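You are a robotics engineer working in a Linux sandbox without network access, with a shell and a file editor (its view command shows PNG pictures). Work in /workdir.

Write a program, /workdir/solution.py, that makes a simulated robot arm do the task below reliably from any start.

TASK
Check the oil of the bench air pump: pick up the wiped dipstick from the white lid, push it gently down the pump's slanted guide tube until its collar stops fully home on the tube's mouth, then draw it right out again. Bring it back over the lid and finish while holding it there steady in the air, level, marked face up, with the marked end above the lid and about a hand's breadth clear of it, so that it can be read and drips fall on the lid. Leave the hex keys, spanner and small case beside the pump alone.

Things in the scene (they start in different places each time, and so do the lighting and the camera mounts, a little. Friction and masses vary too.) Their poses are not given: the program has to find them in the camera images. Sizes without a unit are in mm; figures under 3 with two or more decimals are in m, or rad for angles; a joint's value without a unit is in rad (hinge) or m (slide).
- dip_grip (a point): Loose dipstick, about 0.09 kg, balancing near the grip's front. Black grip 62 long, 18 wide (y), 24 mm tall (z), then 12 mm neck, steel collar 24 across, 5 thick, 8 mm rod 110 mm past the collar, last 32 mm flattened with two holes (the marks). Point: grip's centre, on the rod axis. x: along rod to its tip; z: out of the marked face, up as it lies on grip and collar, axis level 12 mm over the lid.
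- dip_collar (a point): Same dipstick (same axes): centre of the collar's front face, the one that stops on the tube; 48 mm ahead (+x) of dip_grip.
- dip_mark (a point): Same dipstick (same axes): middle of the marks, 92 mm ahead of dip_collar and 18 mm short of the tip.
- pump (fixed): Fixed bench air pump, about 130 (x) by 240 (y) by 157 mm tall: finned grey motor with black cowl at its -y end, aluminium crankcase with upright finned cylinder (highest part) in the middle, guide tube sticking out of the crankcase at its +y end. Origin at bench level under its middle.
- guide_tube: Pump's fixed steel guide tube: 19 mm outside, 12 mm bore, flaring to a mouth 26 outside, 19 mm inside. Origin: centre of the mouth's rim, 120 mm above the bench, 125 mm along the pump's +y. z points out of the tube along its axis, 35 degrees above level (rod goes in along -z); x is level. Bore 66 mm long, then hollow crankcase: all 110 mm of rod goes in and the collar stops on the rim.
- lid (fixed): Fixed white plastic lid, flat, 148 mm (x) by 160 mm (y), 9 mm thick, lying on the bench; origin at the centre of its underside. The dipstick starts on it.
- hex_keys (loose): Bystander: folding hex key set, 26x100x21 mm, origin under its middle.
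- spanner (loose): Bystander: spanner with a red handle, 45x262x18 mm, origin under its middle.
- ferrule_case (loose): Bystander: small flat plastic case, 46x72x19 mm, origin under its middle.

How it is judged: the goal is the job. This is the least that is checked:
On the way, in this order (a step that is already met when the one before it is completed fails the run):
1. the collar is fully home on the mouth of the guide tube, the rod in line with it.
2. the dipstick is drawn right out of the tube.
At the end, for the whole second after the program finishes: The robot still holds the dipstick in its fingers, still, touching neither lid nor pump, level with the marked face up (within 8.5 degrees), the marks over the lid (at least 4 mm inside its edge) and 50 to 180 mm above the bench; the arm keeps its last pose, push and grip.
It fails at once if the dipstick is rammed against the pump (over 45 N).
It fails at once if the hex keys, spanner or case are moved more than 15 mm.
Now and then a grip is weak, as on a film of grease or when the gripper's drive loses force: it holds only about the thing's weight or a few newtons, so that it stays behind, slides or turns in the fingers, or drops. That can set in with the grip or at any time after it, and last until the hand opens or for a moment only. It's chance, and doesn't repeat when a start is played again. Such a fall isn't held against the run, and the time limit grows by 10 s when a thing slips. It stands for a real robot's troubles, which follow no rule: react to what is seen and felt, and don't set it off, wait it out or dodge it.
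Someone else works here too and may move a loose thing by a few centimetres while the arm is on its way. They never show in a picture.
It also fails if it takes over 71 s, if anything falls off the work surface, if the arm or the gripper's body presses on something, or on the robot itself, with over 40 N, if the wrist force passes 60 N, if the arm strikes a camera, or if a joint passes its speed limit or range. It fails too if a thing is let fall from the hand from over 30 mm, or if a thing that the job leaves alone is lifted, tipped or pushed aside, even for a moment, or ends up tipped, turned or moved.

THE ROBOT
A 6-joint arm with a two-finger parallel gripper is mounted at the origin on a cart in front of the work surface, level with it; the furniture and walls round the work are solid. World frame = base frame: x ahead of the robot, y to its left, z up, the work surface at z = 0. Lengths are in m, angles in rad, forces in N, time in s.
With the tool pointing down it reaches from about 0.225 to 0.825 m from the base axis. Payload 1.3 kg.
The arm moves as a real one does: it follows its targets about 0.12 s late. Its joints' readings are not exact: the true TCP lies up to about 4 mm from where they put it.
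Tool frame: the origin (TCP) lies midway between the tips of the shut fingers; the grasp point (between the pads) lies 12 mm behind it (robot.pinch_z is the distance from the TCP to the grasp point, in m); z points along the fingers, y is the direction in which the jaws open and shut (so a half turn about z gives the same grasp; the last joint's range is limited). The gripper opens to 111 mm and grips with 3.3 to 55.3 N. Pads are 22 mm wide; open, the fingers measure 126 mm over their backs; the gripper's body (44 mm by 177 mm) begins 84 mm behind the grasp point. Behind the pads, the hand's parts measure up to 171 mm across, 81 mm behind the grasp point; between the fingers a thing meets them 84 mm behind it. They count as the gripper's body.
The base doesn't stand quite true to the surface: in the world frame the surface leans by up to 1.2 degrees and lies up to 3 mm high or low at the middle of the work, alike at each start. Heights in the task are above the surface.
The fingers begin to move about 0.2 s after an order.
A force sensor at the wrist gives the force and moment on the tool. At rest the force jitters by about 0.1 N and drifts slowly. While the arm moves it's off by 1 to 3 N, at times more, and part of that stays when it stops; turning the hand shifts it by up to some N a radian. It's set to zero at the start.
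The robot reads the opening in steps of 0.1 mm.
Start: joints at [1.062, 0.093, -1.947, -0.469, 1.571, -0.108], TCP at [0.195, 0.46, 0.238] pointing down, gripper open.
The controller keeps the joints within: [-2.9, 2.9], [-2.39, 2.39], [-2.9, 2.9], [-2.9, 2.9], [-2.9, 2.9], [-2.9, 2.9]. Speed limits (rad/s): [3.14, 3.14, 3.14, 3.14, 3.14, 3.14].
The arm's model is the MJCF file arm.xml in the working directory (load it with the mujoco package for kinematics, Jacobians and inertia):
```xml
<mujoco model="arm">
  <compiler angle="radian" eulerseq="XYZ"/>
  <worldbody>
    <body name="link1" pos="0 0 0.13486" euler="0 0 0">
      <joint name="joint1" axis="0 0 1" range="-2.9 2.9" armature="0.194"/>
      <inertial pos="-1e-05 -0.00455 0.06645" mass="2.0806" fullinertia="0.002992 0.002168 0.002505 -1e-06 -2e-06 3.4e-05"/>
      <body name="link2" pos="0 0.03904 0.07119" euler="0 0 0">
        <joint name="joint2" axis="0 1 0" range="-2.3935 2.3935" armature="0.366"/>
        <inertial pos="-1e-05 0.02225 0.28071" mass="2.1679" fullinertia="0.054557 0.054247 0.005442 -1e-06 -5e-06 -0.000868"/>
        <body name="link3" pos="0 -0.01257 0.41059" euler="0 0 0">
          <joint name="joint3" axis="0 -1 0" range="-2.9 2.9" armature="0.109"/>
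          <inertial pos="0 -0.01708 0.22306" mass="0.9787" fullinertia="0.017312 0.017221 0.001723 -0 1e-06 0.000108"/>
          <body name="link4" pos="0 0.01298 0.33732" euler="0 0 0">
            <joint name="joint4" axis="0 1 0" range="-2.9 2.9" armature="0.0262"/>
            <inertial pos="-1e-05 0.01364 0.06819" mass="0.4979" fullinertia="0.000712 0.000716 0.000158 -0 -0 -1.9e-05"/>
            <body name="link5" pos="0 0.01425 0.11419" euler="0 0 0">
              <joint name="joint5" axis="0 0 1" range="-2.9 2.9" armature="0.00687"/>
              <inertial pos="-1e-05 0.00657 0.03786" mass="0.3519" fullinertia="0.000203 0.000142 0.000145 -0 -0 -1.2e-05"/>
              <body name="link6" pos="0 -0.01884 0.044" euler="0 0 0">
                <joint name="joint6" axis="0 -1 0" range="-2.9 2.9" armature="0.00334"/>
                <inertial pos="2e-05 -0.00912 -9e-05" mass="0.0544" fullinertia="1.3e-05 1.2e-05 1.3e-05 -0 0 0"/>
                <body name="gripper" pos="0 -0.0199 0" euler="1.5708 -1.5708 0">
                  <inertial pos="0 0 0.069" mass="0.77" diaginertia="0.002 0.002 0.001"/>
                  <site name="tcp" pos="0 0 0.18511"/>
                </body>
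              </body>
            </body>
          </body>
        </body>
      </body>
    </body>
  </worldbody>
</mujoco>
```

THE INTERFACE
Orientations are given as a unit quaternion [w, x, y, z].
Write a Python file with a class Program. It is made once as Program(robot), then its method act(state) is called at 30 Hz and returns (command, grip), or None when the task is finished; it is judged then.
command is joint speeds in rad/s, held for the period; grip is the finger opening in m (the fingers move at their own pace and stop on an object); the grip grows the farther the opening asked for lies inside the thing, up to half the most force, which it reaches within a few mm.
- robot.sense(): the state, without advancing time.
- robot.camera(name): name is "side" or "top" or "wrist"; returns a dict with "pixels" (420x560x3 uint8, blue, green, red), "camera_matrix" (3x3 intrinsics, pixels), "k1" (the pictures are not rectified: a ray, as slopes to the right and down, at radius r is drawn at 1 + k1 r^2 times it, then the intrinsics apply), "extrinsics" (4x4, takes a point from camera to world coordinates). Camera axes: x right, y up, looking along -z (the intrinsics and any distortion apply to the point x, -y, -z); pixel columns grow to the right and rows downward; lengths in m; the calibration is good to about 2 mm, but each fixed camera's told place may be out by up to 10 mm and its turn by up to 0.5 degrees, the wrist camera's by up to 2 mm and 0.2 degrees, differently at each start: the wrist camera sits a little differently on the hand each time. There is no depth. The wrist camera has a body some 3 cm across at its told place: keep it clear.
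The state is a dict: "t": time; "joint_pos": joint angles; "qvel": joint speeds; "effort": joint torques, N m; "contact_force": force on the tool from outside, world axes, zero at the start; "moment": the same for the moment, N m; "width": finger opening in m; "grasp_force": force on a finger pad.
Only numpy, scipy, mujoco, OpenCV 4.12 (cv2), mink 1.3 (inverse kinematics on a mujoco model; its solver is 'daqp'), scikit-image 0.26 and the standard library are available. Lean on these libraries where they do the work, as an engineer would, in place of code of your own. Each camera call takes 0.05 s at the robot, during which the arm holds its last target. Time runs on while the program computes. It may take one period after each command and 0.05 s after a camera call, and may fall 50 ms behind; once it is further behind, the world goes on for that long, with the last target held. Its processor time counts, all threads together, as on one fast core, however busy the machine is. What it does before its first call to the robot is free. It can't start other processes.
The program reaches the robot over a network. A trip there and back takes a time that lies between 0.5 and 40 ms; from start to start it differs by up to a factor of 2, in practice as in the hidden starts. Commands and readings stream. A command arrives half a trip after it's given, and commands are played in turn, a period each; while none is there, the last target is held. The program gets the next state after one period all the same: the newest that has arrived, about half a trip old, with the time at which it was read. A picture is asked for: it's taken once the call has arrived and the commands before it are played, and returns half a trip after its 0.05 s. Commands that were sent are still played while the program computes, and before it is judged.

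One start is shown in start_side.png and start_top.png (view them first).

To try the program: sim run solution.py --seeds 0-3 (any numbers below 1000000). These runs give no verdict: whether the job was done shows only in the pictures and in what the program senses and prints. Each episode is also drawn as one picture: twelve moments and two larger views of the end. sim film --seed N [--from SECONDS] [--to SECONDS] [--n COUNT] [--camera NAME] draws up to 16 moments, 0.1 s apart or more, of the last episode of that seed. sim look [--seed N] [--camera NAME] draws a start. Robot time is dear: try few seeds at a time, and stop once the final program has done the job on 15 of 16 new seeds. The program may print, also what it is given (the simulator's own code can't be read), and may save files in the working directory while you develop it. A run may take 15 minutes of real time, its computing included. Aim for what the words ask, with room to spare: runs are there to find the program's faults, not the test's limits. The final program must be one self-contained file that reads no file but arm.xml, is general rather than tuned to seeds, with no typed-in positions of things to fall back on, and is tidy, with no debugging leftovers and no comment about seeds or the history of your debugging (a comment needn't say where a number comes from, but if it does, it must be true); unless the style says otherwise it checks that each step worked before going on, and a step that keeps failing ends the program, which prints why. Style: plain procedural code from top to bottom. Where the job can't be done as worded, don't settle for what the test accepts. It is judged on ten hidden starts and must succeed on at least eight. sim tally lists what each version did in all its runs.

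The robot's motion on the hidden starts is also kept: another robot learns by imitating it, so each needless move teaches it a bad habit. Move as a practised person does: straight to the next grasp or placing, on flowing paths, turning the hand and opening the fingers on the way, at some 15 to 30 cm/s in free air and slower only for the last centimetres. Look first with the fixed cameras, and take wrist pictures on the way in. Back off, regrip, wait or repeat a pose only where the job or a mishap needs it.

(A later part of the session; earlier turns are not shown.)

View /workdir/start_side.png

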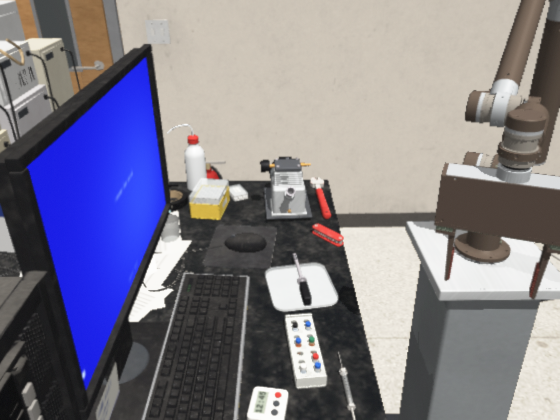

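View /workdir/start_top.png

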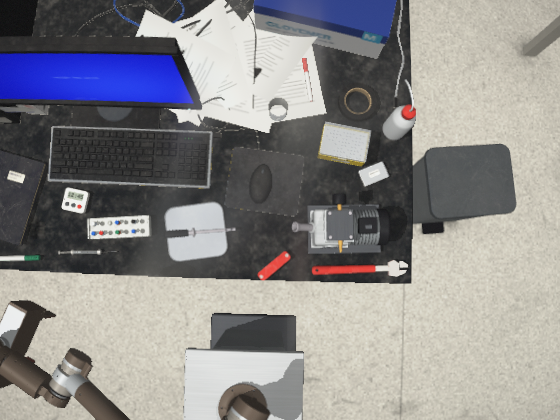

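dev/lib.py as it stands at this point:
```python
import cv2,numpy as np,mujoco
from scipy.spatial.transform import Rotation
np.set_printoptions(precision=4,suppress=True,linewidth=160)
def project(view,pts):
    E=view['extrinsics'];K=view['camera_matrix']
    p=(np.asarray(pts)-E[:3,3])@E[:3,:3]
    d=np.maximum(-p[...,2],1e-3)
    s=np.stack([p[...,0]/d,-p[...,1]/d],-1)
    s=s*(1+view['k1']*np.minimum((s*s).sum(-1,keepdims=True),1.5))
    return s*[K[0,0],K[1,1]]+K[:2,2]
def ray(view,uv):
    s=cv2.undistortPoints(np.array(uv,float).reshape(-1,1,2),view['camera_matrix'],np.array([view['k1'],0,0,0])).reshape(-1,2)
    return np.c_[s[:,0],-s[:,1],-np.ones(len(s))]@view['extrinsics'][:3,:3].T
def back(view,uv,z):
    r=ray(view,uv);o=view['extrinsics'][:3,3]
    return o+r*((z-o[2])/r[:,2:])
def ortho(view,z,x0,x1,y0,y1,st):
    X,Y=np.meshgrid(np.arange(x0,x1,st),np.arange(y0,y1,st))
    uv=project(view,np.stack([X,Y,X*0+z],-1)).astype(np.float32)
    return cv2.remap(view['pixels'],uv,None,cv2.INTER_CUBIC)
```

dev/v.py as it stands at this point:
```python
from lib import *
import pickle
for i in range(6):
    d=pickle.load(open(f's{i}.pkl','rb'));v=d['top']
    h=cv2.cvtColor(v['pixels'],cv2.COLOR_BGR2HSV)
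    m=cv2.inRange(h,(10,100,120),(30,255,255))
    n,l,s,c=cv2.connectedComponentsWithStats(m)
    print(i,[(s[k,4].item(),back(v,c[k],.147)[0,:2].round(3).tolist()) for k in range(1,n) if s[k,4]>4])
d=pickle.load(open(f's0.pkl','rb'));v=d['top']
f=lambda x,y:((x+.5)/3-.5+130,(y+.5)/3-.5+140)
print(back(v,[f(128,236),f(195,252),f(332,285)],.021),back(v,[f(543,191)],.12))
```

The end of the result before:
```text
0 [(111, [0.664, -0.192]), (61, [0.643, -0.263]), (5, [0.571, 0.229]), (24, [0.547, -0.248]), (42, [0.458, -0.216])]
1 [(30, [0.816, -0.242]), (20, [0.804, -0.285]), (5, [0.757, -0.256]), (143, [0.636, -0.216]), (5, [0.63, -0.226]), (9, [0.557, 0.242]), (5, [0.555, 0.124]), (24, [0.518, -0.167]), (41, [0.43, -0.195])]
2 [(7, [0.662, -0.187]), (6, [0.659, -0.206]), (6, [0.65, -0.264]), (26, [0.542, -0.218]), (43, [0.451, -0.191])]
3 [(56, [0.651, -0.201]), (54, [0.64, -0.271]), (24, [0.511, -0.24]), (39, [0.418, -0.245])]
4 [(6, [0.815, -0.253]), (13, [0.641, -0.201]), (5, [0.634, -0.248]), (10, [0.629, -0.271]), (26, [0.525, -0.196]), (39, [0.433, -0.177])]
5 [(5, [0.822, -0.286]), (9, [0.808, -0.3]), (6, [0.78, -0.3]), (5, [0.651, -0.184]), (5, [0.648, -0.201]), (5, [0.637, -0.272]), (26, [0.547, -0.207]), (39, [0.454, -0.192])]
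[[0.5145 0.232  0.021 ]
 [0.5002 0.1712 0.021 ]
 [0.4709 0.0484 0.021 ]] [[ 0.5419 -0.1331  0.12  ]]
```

```bash
cd /workdir/dev; cat lib.py > ex.py; cat >> ex.py <<'E'
import mink,pickle
from scipy.interpolate import CubicSpline
DT=1/30;A=np.radians(35)
TH=np.array([[np.cos(A),0,np.sin(A)],[0,-1,0],[np.sin(A),0,-np.cos(A)]])
def rot(p): return Rotation.from_euler('ZYX',p[3:]).as_matrix()
class Program:
    def __init__(s,robot):
        s.r=robot;s.m=mujoco.MjModel.from_xml_path('arm.xml');s.c=mink.Configuration(s.m)
        s.task=mink.FrameTask('tcp','site',1,.3);s.g=s.run();s.log=[];s.pics=[];s.grip=.05
    def act(s,st):
        s.st=st;s.log.append((st,s.c.q.copy()))
        return next(s.g,None)
    def pic(s,n):
        v=s.r.camera(n);v['name']=n;v['st']=s.st;v['st2']=s.r.sense();s.pics.append(v);return v
    def step(s,p):
        R=rot(p)@TH
        s.task.set_target(mink.SE3.from_rotation_and_translation(mink.SO3.from_matrix(R),p[:3]+R[:,2]*.0115))
        q=s.c.q.copy()
        for _ in range(2): s.c.integrate_inplace(mink.solve_ik(s.c,[s.task],DT,'daqp',1e-6),DT)
        s.v=(p-s.p)/DT;s.p=p
        return (s.c.q-q)/DT,s.grip
    def move(s,p,T,pics=()):
        sp=CubicSpline([0,T],[s.p,p],bc_type='clamped');n=round(T/DT)
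        for i in range(1,n+1):
            yield s.step(sp(T*i/n))
            if i in pics: s.pic('wrist')
        for i in range(12): yield s.step(s.p)
        s.pic('wrist')
    def run(s):
        s.c.update(s.st['joint_pos']);X=s.c.get_transform_frame_to_world('tcp','site').as_matrix()
        s.p=np.r_[X[:3,3]-.0115*X[:3,2],Rotation.from_matrix(X[:3,:3]@TH.T).as_euler('ZYX')]
        v=s.pic('top');s.pic('side')
        h=cv2.cvtColor(v['pixels'],cv2.COLOR_BGR2HSV)
        n,l,st,c=cv2.connectedComponentsWithStats(cv2.inRange(h,(10,100,120),(30,255,255)))
        b=[back(v,c[k],.147)[0] for k in range(1,n) if st[k,4]>15];b=sorted(b,key=lambda p:p[0])[:2]
        ex=b[1]-b[0];ex/=np.linalg.norm(ex);ey=np.cross([0,0,1],ex)
        mouth=(b[0]+b[1])/2+.106*ey+.003*ex;mouth[2]=.12;yaw=np.arctan2(-ey[1],-ey[0])
        n,l,st,c=cv2.connectedComponentsWithStats(cv2.morphologyEx((h[...,2]>130).astype('u1'),cv2.MORPH_CLOSE,np.ones((3,3))))
        lid=min([back(v,c[k],.009)[0] for k in range(1,n) if 2000<st[k,4]<4000],key=lambda p:p[0])
        print(lid,mouth,yaw)
        yield from s.move(np.r_[lid+[0,.09,.13],-np.pi/2,0,0],2.6,(60,))
        yield from s.move(np.r_[lid+[0,.05,.05],-np.pi/2,0,0],.8)
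        yield from s.move(np.r_[lid+[0,.04,.17],-np.pi/2,0,0],.8)
        ax=rot(np.r_[0,0,0,yaw,A,0])[:,0]
        yield from s.move(np.r_[mouth-ax*.22,yaw,A*.5,0],.8)
        yield from s.move(np.r_[mouth-ax*.165,yaw,A,0],.8)
        yield from s.move(np.r_[mouth-ax*.07,yaw,A,0],.8)
        k=int(v['pixels'].sum())%100000;print(k)
        pickle.dump((s.pics,s.log),open(f'dev/ex_{k}.pkl','wb'))
E
cd ..; sim run dev/ex.py --seeds 0-2; cd dev; cat > v.py <<'E'
from lib import *
import pickle,glob
for j,f in enumerate(sorted(glob.glob('ex_*.pkl'))):
    P,L=pickle.load(open(f,'rb'))
    W=[p['pixels'] for p in P[3:]]
    cv2.imwrite(f'w{j}.png',np.vstack([np.hstack(W[:3]),np.hstack(W[3:6])]))
for st,q in L[::6]: print(round(st['t'],3),(st['joint_pos']-q)*1000,st['contact_force'].round(2),st['moment'].round(3),st['width'])
m=mujoco.MjModel.from_xml_path('../arm.xml');D=mujoco.MjData(m)
for p in P[2:]:
  for k in('st','st2'):
    D.qpos[:]=p[k]['joint_pos'];mujoco.mj_kinematics(m,D)
    X=np.eye(4);X[:3,:3]=D.site_xmat[0].reshape(3,3);X[:3,3]=D.site_xpos[0]
    Y=np.linalg.inv(X)@p['extrinsics'];print(k,p[k]['t'],Y[:3,3],Y[:3,2])
E
python v.py
```

View /workdir/dev/w0.png

View /workdir/dev/w1.png

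```text
seed 0: ran (10.83 s)
  peaks (forces smoothed over 0.04 s; joint_speed as a share of its limit): {'wrist_N': 2.68, 'joint_speed': 0.43}
  printed:
    [0.4914 0.1383 0.009 ] [ 0.5412 -0.1335  0.12  ] -1.914969744240856
    912
seed 1: ran (10.88 s)
  peaks (forces smoothed over 0.04 s; joint_speed as a share of its limit): {'wrist_N': 1.81, 'joint_speed': 0.42}
  printed:
    [0.4634 0.0972 0.009 ] [ 0.4446 -0.0788  0.12  ] -1.261190251032252
    83325
seed 2: ran (10.87 s)
  peaks (forces smoothed over 0.04 s; joint_speed as a share of its limit): {'wrist_N': 2.47, 'joint_speed': 0.44}
  printed:
    [0.4761 0.1374 0.009 ] [ 0.5289 -0.1035  0.12  ] -1.852132490019955
    36327
seed 0 drawn, picture: /workdir/pics/film_9_0.png
seed 1 drawn, picture: /workdir/pics/film_9_1.png
seed 2 drawn, picture: /workdir/pics/film_9_2.png
3 run
0.0 [ 1058.0683   104.3697 -1948.3032  -458.9265  1564.7934  -107.6394] [0. 0. 0.] [-0. -0.  0.] 0.111144
0.317 [ 12.7797   4.4303  16.9271  15.2593   2.225  -24.8167] [-0.19  0.64  0.65] [0.022 0.005 0.002] 0.111144
0.517 [ 30.1376   1.9334  36.663   35.5649   8.6087 -60.2366] [ 0.07  0.46 -0.38] [-0.004  0.027 -0.003] 0.087384
0.717 [ 39.0227   0.1033  47.1749  55.9776  20.1886 -92.4594] [-0.68 -0.89  0.44] [-0.025  0.01  -0.006] 0.055968000000000004
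0.917 [  42.0818   -6.753    49.2174   68.0251   33.9929 -119.9066] [ 0.67 -1.1  -1.18] [-0.07   0.014 -0.012] 0.050028
1.117 [  37.7622  -23.6226   40.8321   65.7247   52.2175 -140.4855] [ 1.09 -0.4   0.67] [-0.11   0.014 -0.033] 0.050028
1.317 [  34.3658  -39.6545   23.2562   43.0988   70.3691 -151.2361] [ 0.19 -2.05  0.19] [-0.105  0.075 -0.044] 0.050028
1.517 [  31.8605  -48.1805   -0.9827    1.5688   79.5108 -158.7211] [ 3.38 -1.17  0.75] [-0.076  0.089 -0.052] 0.050028
1.717 [  32.4708  -51.7208  -35.8269  -52.8731   75.5645 -160.52  ] [ 2.92 -1.83  1.39] [-0.039  0.105 -0.074] 0.050028
1.917 [  34.561   -52.8009  -56.997   -93.2444   60.5577 -153.1743] [ 3.16 -4.7   2.18] [ 0.012  0.118 -0.08 ] 0.050028
2.117 [  34.9442  -52.7614  -68.4225 -111.1946   41.0107 -133.8179] [ 0.56 -5.48  2.92] [ 0.064  0.094 -0.074] 0.050028
2.375 [ 37.6236 -47.9692 -63.514  -98.6963  24.212  -96.0507] [-0.32 -5.78  1.75] [ 0.117  0.077 -0.07 ] 0.050028
2.575 [ 26.0816 -39.5684 -48.5081 -74.4909  16.7118 -61.3776] [-0.22 -5.64  2.21] [ 0.137  0.023 -0.057] 0.050028
2.775 [ 10.3651 -22.9795 -17.7863 -31.9758  14.0042 -14.8368] [ 0.77 -5.06  0.66] [ 0.169  0.007 -0.056] 0.050028
2.975 [  4.6737 -13.8194  -1.5193 -11.8345  10.8406   1.8321] [ 0.14 -5.91  2.01] [ 0.143 -0.005 -0.043] 0.050028
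3.175 [  4.6571 -12.2509   0.3954 -10.4292   8.0997   1.9694] [ 0.01 -5.74  1.69] [ 0.145 -0.004 -0.052] 0.050028
3.433 [ 12.0064 -21.5808  27.7848  26.1771   9.1458   8.2626] [ 0.07 -5.11  2.85] [ 0.171 -0.007 -0.047] 0.050028
3.633 [ 17.6024 -33.7284  43.0361  56.0886  10.7901  14.6972] [-0.97 -5.82  0.52] [ 0.144  0.01  -0.054] 0.050028
3.833 [ 16.243  -36.4651  37.315   54.3133  10.4385  14.5851] [ 0.9  -6.13  2.39] [ 0.144  0.005 -0.047] 0.050028
4.033 [  8.3411 -21.3741  17.8355  17.4671   8.3299   6.3382] [-0.57 -5.54  2.14] [ 0.152  0.006 -0.047] 0.050028
4.233 [  4.2651 -12.0081   5.1432  -7.8541   6.3627   0.7067] [ 0.17 -5.84  2.04] [ 0.146  0.001 -0.045] 0.050028
4.433 [  4.282  -11.8681   2.4767  -9.8851   6.1154   0.1889] [-0.14 -5.54  1.89] [ 0.15   0.007 -0.047] 0.050028
4.692 [  6.4681  24.9808  -7.548  -47.1944   7.0964   2.021 ] [-0.29 -6.37  1.39] [ 0.205 -0.008 -0.04 ] 0.050028
4.892 [  7.9428  47.0964 -26.7677 -79.1604   7.224    3.7678] [ 0.28 -6.23  2.19] [ 0.166  0.006 -0.051] 0.050028
5.092 [  7.7626  37.9948 -32.7828 -79.085    6.6642   3.6564] [-0.65 -5.57  0.65] [ 0.142 -0.005 -0.049] 0.050028
5.292 [  5.7713   9.2028 -18.4174 -39.9472   5.6761   1.4971] [ 0.55 -6.53  2.08] [ 0.128 -0.002 -0.047] 0.050028
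5.492 [  4.512   -7.0268  -4.3799 -12.9334   5.8955   0.136 ] [-0.01 -5.98  2.34] [ 0.14   0.001 -0.049] 0.050028
5.692 [  4.3841  -9.8675  -0.916  -10.7114   5.917    0.0448] [ 0.09 -5.71  2.28] [ 0.143  0.004 -0.054] 0.050028
5.95 [ 63.9077  -5.5768 -21.4224 -10.9182 -20.5156  18.9687] [-0.12 -3.87  2.09] [ 0.269  0.058 -0.086] 0.050028
6.15 [100.3608 -12.7357 -53.6384 -22.5231 -49.9961  27.6338] [-1.63 -4.74  2.58] [ 0.153  0.008 -0.061] 0.050028
6.35 [ 86.4031 -33.2779 -65.9155 -31.9612 -52.3717  16.2756] [-1.84 -6.77  3.07] [ 0.014 -0.011 -0.046] 0.050028
6.55 [ 27.476  -30.8068 -27.6015 -21.0946 -18.7623   3.9262] [-2.22 -6.91  0.83] [ 0.041 -0.023 -0.049] 0.050028
6.75 [  4.0298 -18.5243  -1.4466 -10.3844   4.2108   0.1728] [-0.95 -5.99  1.14] [-0.029 -0.013 -0.038] 0.050028
6.95 [  3.8729 -13.5135   0.2585 -10.0862   5.8006   0.0026] [-1.22 -5.85  1.34] [-0.039 -0.012 -0.046] 0.050028
7.208 [ 26.6682   0.8784  38.0186  30.4979 -24.0412  22.0643] [-0.73 -5.71  2.03] [-0.057 -0.048 -0.029] 0.050028
7.408 [ 50.1372  13.212   58.5756  58.3874 -53.5381  40.6872] [-1.44 -5.15  1.35] [-0.094 -0.009 -0.043] 0.050028
7.608 [ 46.8223   7.9218  51.2895  48.056  -54.4908  38.1361] [-1.16 -6.11 -0.33] [-0.159  0.022 -0.048] 0.050028
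7.808 [ 17.9083   1.196   23.729   12.9538 -33.0456  14.9042] [-0.75 -6.77 -0.3 ] [-0.312  0.059 -0.056] 0.050028
8.008 [ 5.4381 -6.3599  5.7028 -7.9331 -4.1931  0.8608] [-1.28 -6.91  0.22] [-0.274  0.06  -0.057] 0.050028
8.208 [  5.1136 -10.2852   2.5157  -9.7631   3.0466   0.0262] [-1.27 -5.96  0.42] [-0.221  0.054 -0.056] 0.050028
8.467 [ 22.3378 -13.9113  20.6899   9.9203  10.1147  14.7521] [-1.4  -6.2   0.53] [-0.213  0.04  -0.061] 0.050028
8.667 [ 38.653  -23.2665  33.3623  28.3032   9.27    28.3857] [-0.68 -7.37 -0.95] [-0.224  0.045 -0.062] 0.050028
8.867 [ 29.4963 -29.5829  28.1066  26.7837  -0.346   27.7792] [-1.93 -6.19 -1.12] [-0.218  0.061 -0.065] 0.050028
9.067 [  9.6248 -21.4365  10.1525   4.466    2.8443  10.9004] [-1.87 -6.56  0.02] [-0.217  0.07  -0.064] 0.050028
9.267 [  2.9965 -13.7172   1.6746  -9.7639   6.1114   0.5648] [-0.6  -6.12  0.3 ] [-0.215  0.048 -0.06 ] 0.050028
9.467 [  2.8718 -12.1347   1.3089 -10.4357   6.9865  -0.0102] [-0.98 -6.34  0.31] [-0.222  0.053 -0.063] 0.050028
st 2.1167 [ 0.0771 -0.0068 -0.1653] [ 0.2656 -0.0016 -0.9641]
st2 2.175 [ 0.0728 -0.0021 -0.1708] [ 0.2821  0.0128 -0.9593]
st 3.175 [ 0.0764 -0.0062 -0.1661] [ 0.268   0.0006 -0.9634]
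st2 3.2333 [ 0.0765 -0.0061 -0.1661] [ 0.2683  0.0004 -0.9633]
st 4.4333 [ 0.0764 -0.0062 -0.1661] [ 0.268   0.0005 -0.9634]
st2 4.4917 [ 0.0764 -0.0063 -0.1662] [ 0.2681  0.0008 -0.9634]
st 5.6917 [ 0.0765 -0.0062 -0.1662] [ 0.2681  0.0007 -0.9634]
st2 5.75 [ 0.0762 -0.0061 -0.1658] [ 0.2677 -0.0001 -0.9635]
st 6.95 [ 0.0764 -0.0062 -0.1661] [ 0.268   0.0005 -0.9634]
st2 7.0083 [ 0.0764 -0.006  -0.1664] [ 0.2683  0.0008 -0.9633]
st 8.2083 [ 0.0764 -0.0061 -0.1661] [ 0.2681  0.0006 -0.9634]
st2 8.2667 [ 0.0764 -0.0063 -0.1661] [ 0.2673  0.0006 -0.9636]
st 9.4667 [ 0.0764 -0.0062 -0.1661] [ 0.268   0.0005 -0.9634]
st2 9.5333 [ 0.0764 -0.0062 -0.1662] [ 0.268   0.0008 -0.9634]
```

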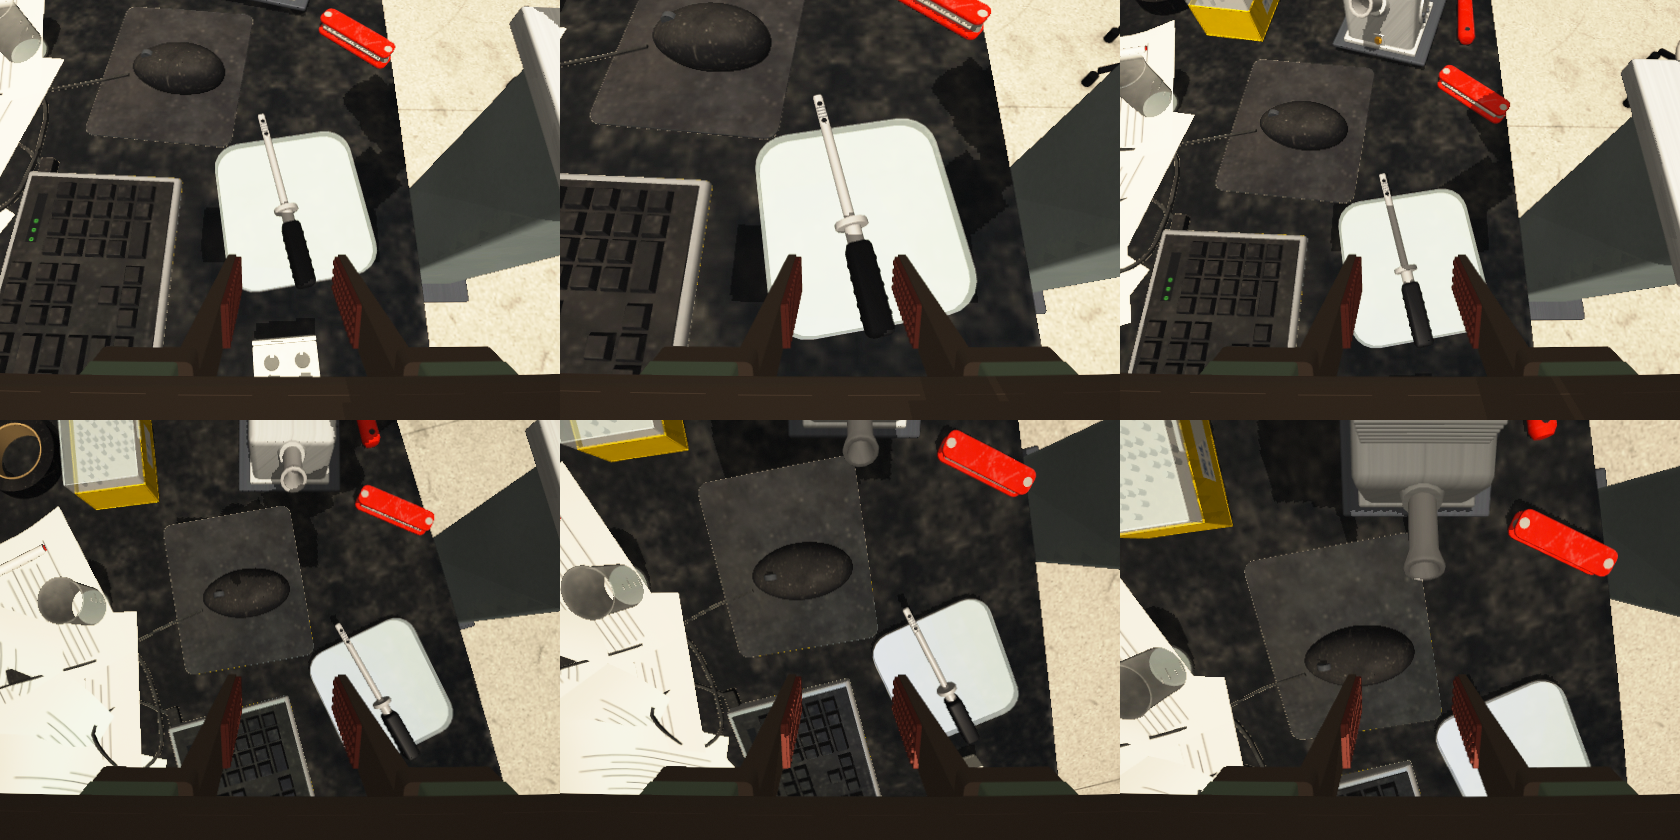

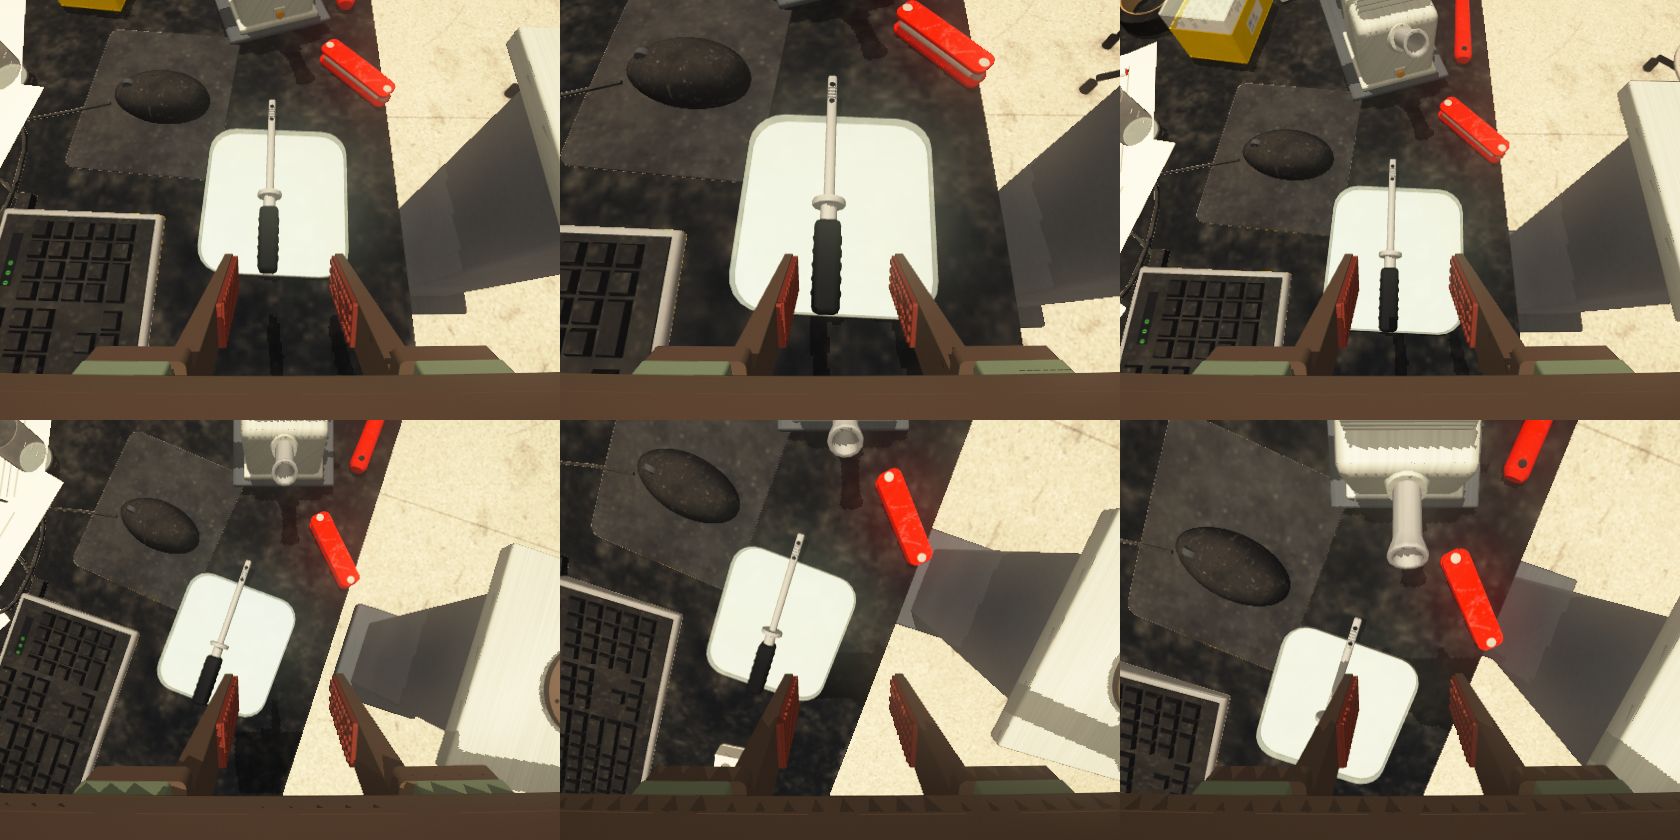

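```bash
cd /workdir/dev; cat > v.py <<'E'
from lib import *
import pickle,glob
M={912:[ 0.5412,-0.1335,.12],83325:[.4446,-.0788,.12],36327:[.5289,-.1035,.12]}
rows=[]
for k,m in M.items():
    P,L=pickle.load(open(f'ex_{k}.pkl','rb'));r=[]
    for p in P[5:9]:
        u=project(p,np.array(m))
        r.append(cv2.warpAffine(p['pixels'],np.array([[4,0,240-4*u[0]],[0,4,(400 if p is P[8] else 300)-4*u[1]]]),(480,500),flags=cv2.INTER_CUBIC))
    rows.append(np.hstack(r))
cv2.imwrite('a.png',np.vstack(rows))
r=[]
for k in M:
    P,L=pickle.load(open(f'ex_{k}.pkl','rb'))
    r.append(cv2.resize(P[4]['pixels'][60:350,210:370],None,fx=4,fy=4,interpolation=cv2.INTER_CUBIC))
cv2.imwrite('b.png',np.hstack(r))
E
python v.py
```

View /workdir/dev/a.png

View /workdir/dev/b.png

View /workdir/pics/film_9_0.png

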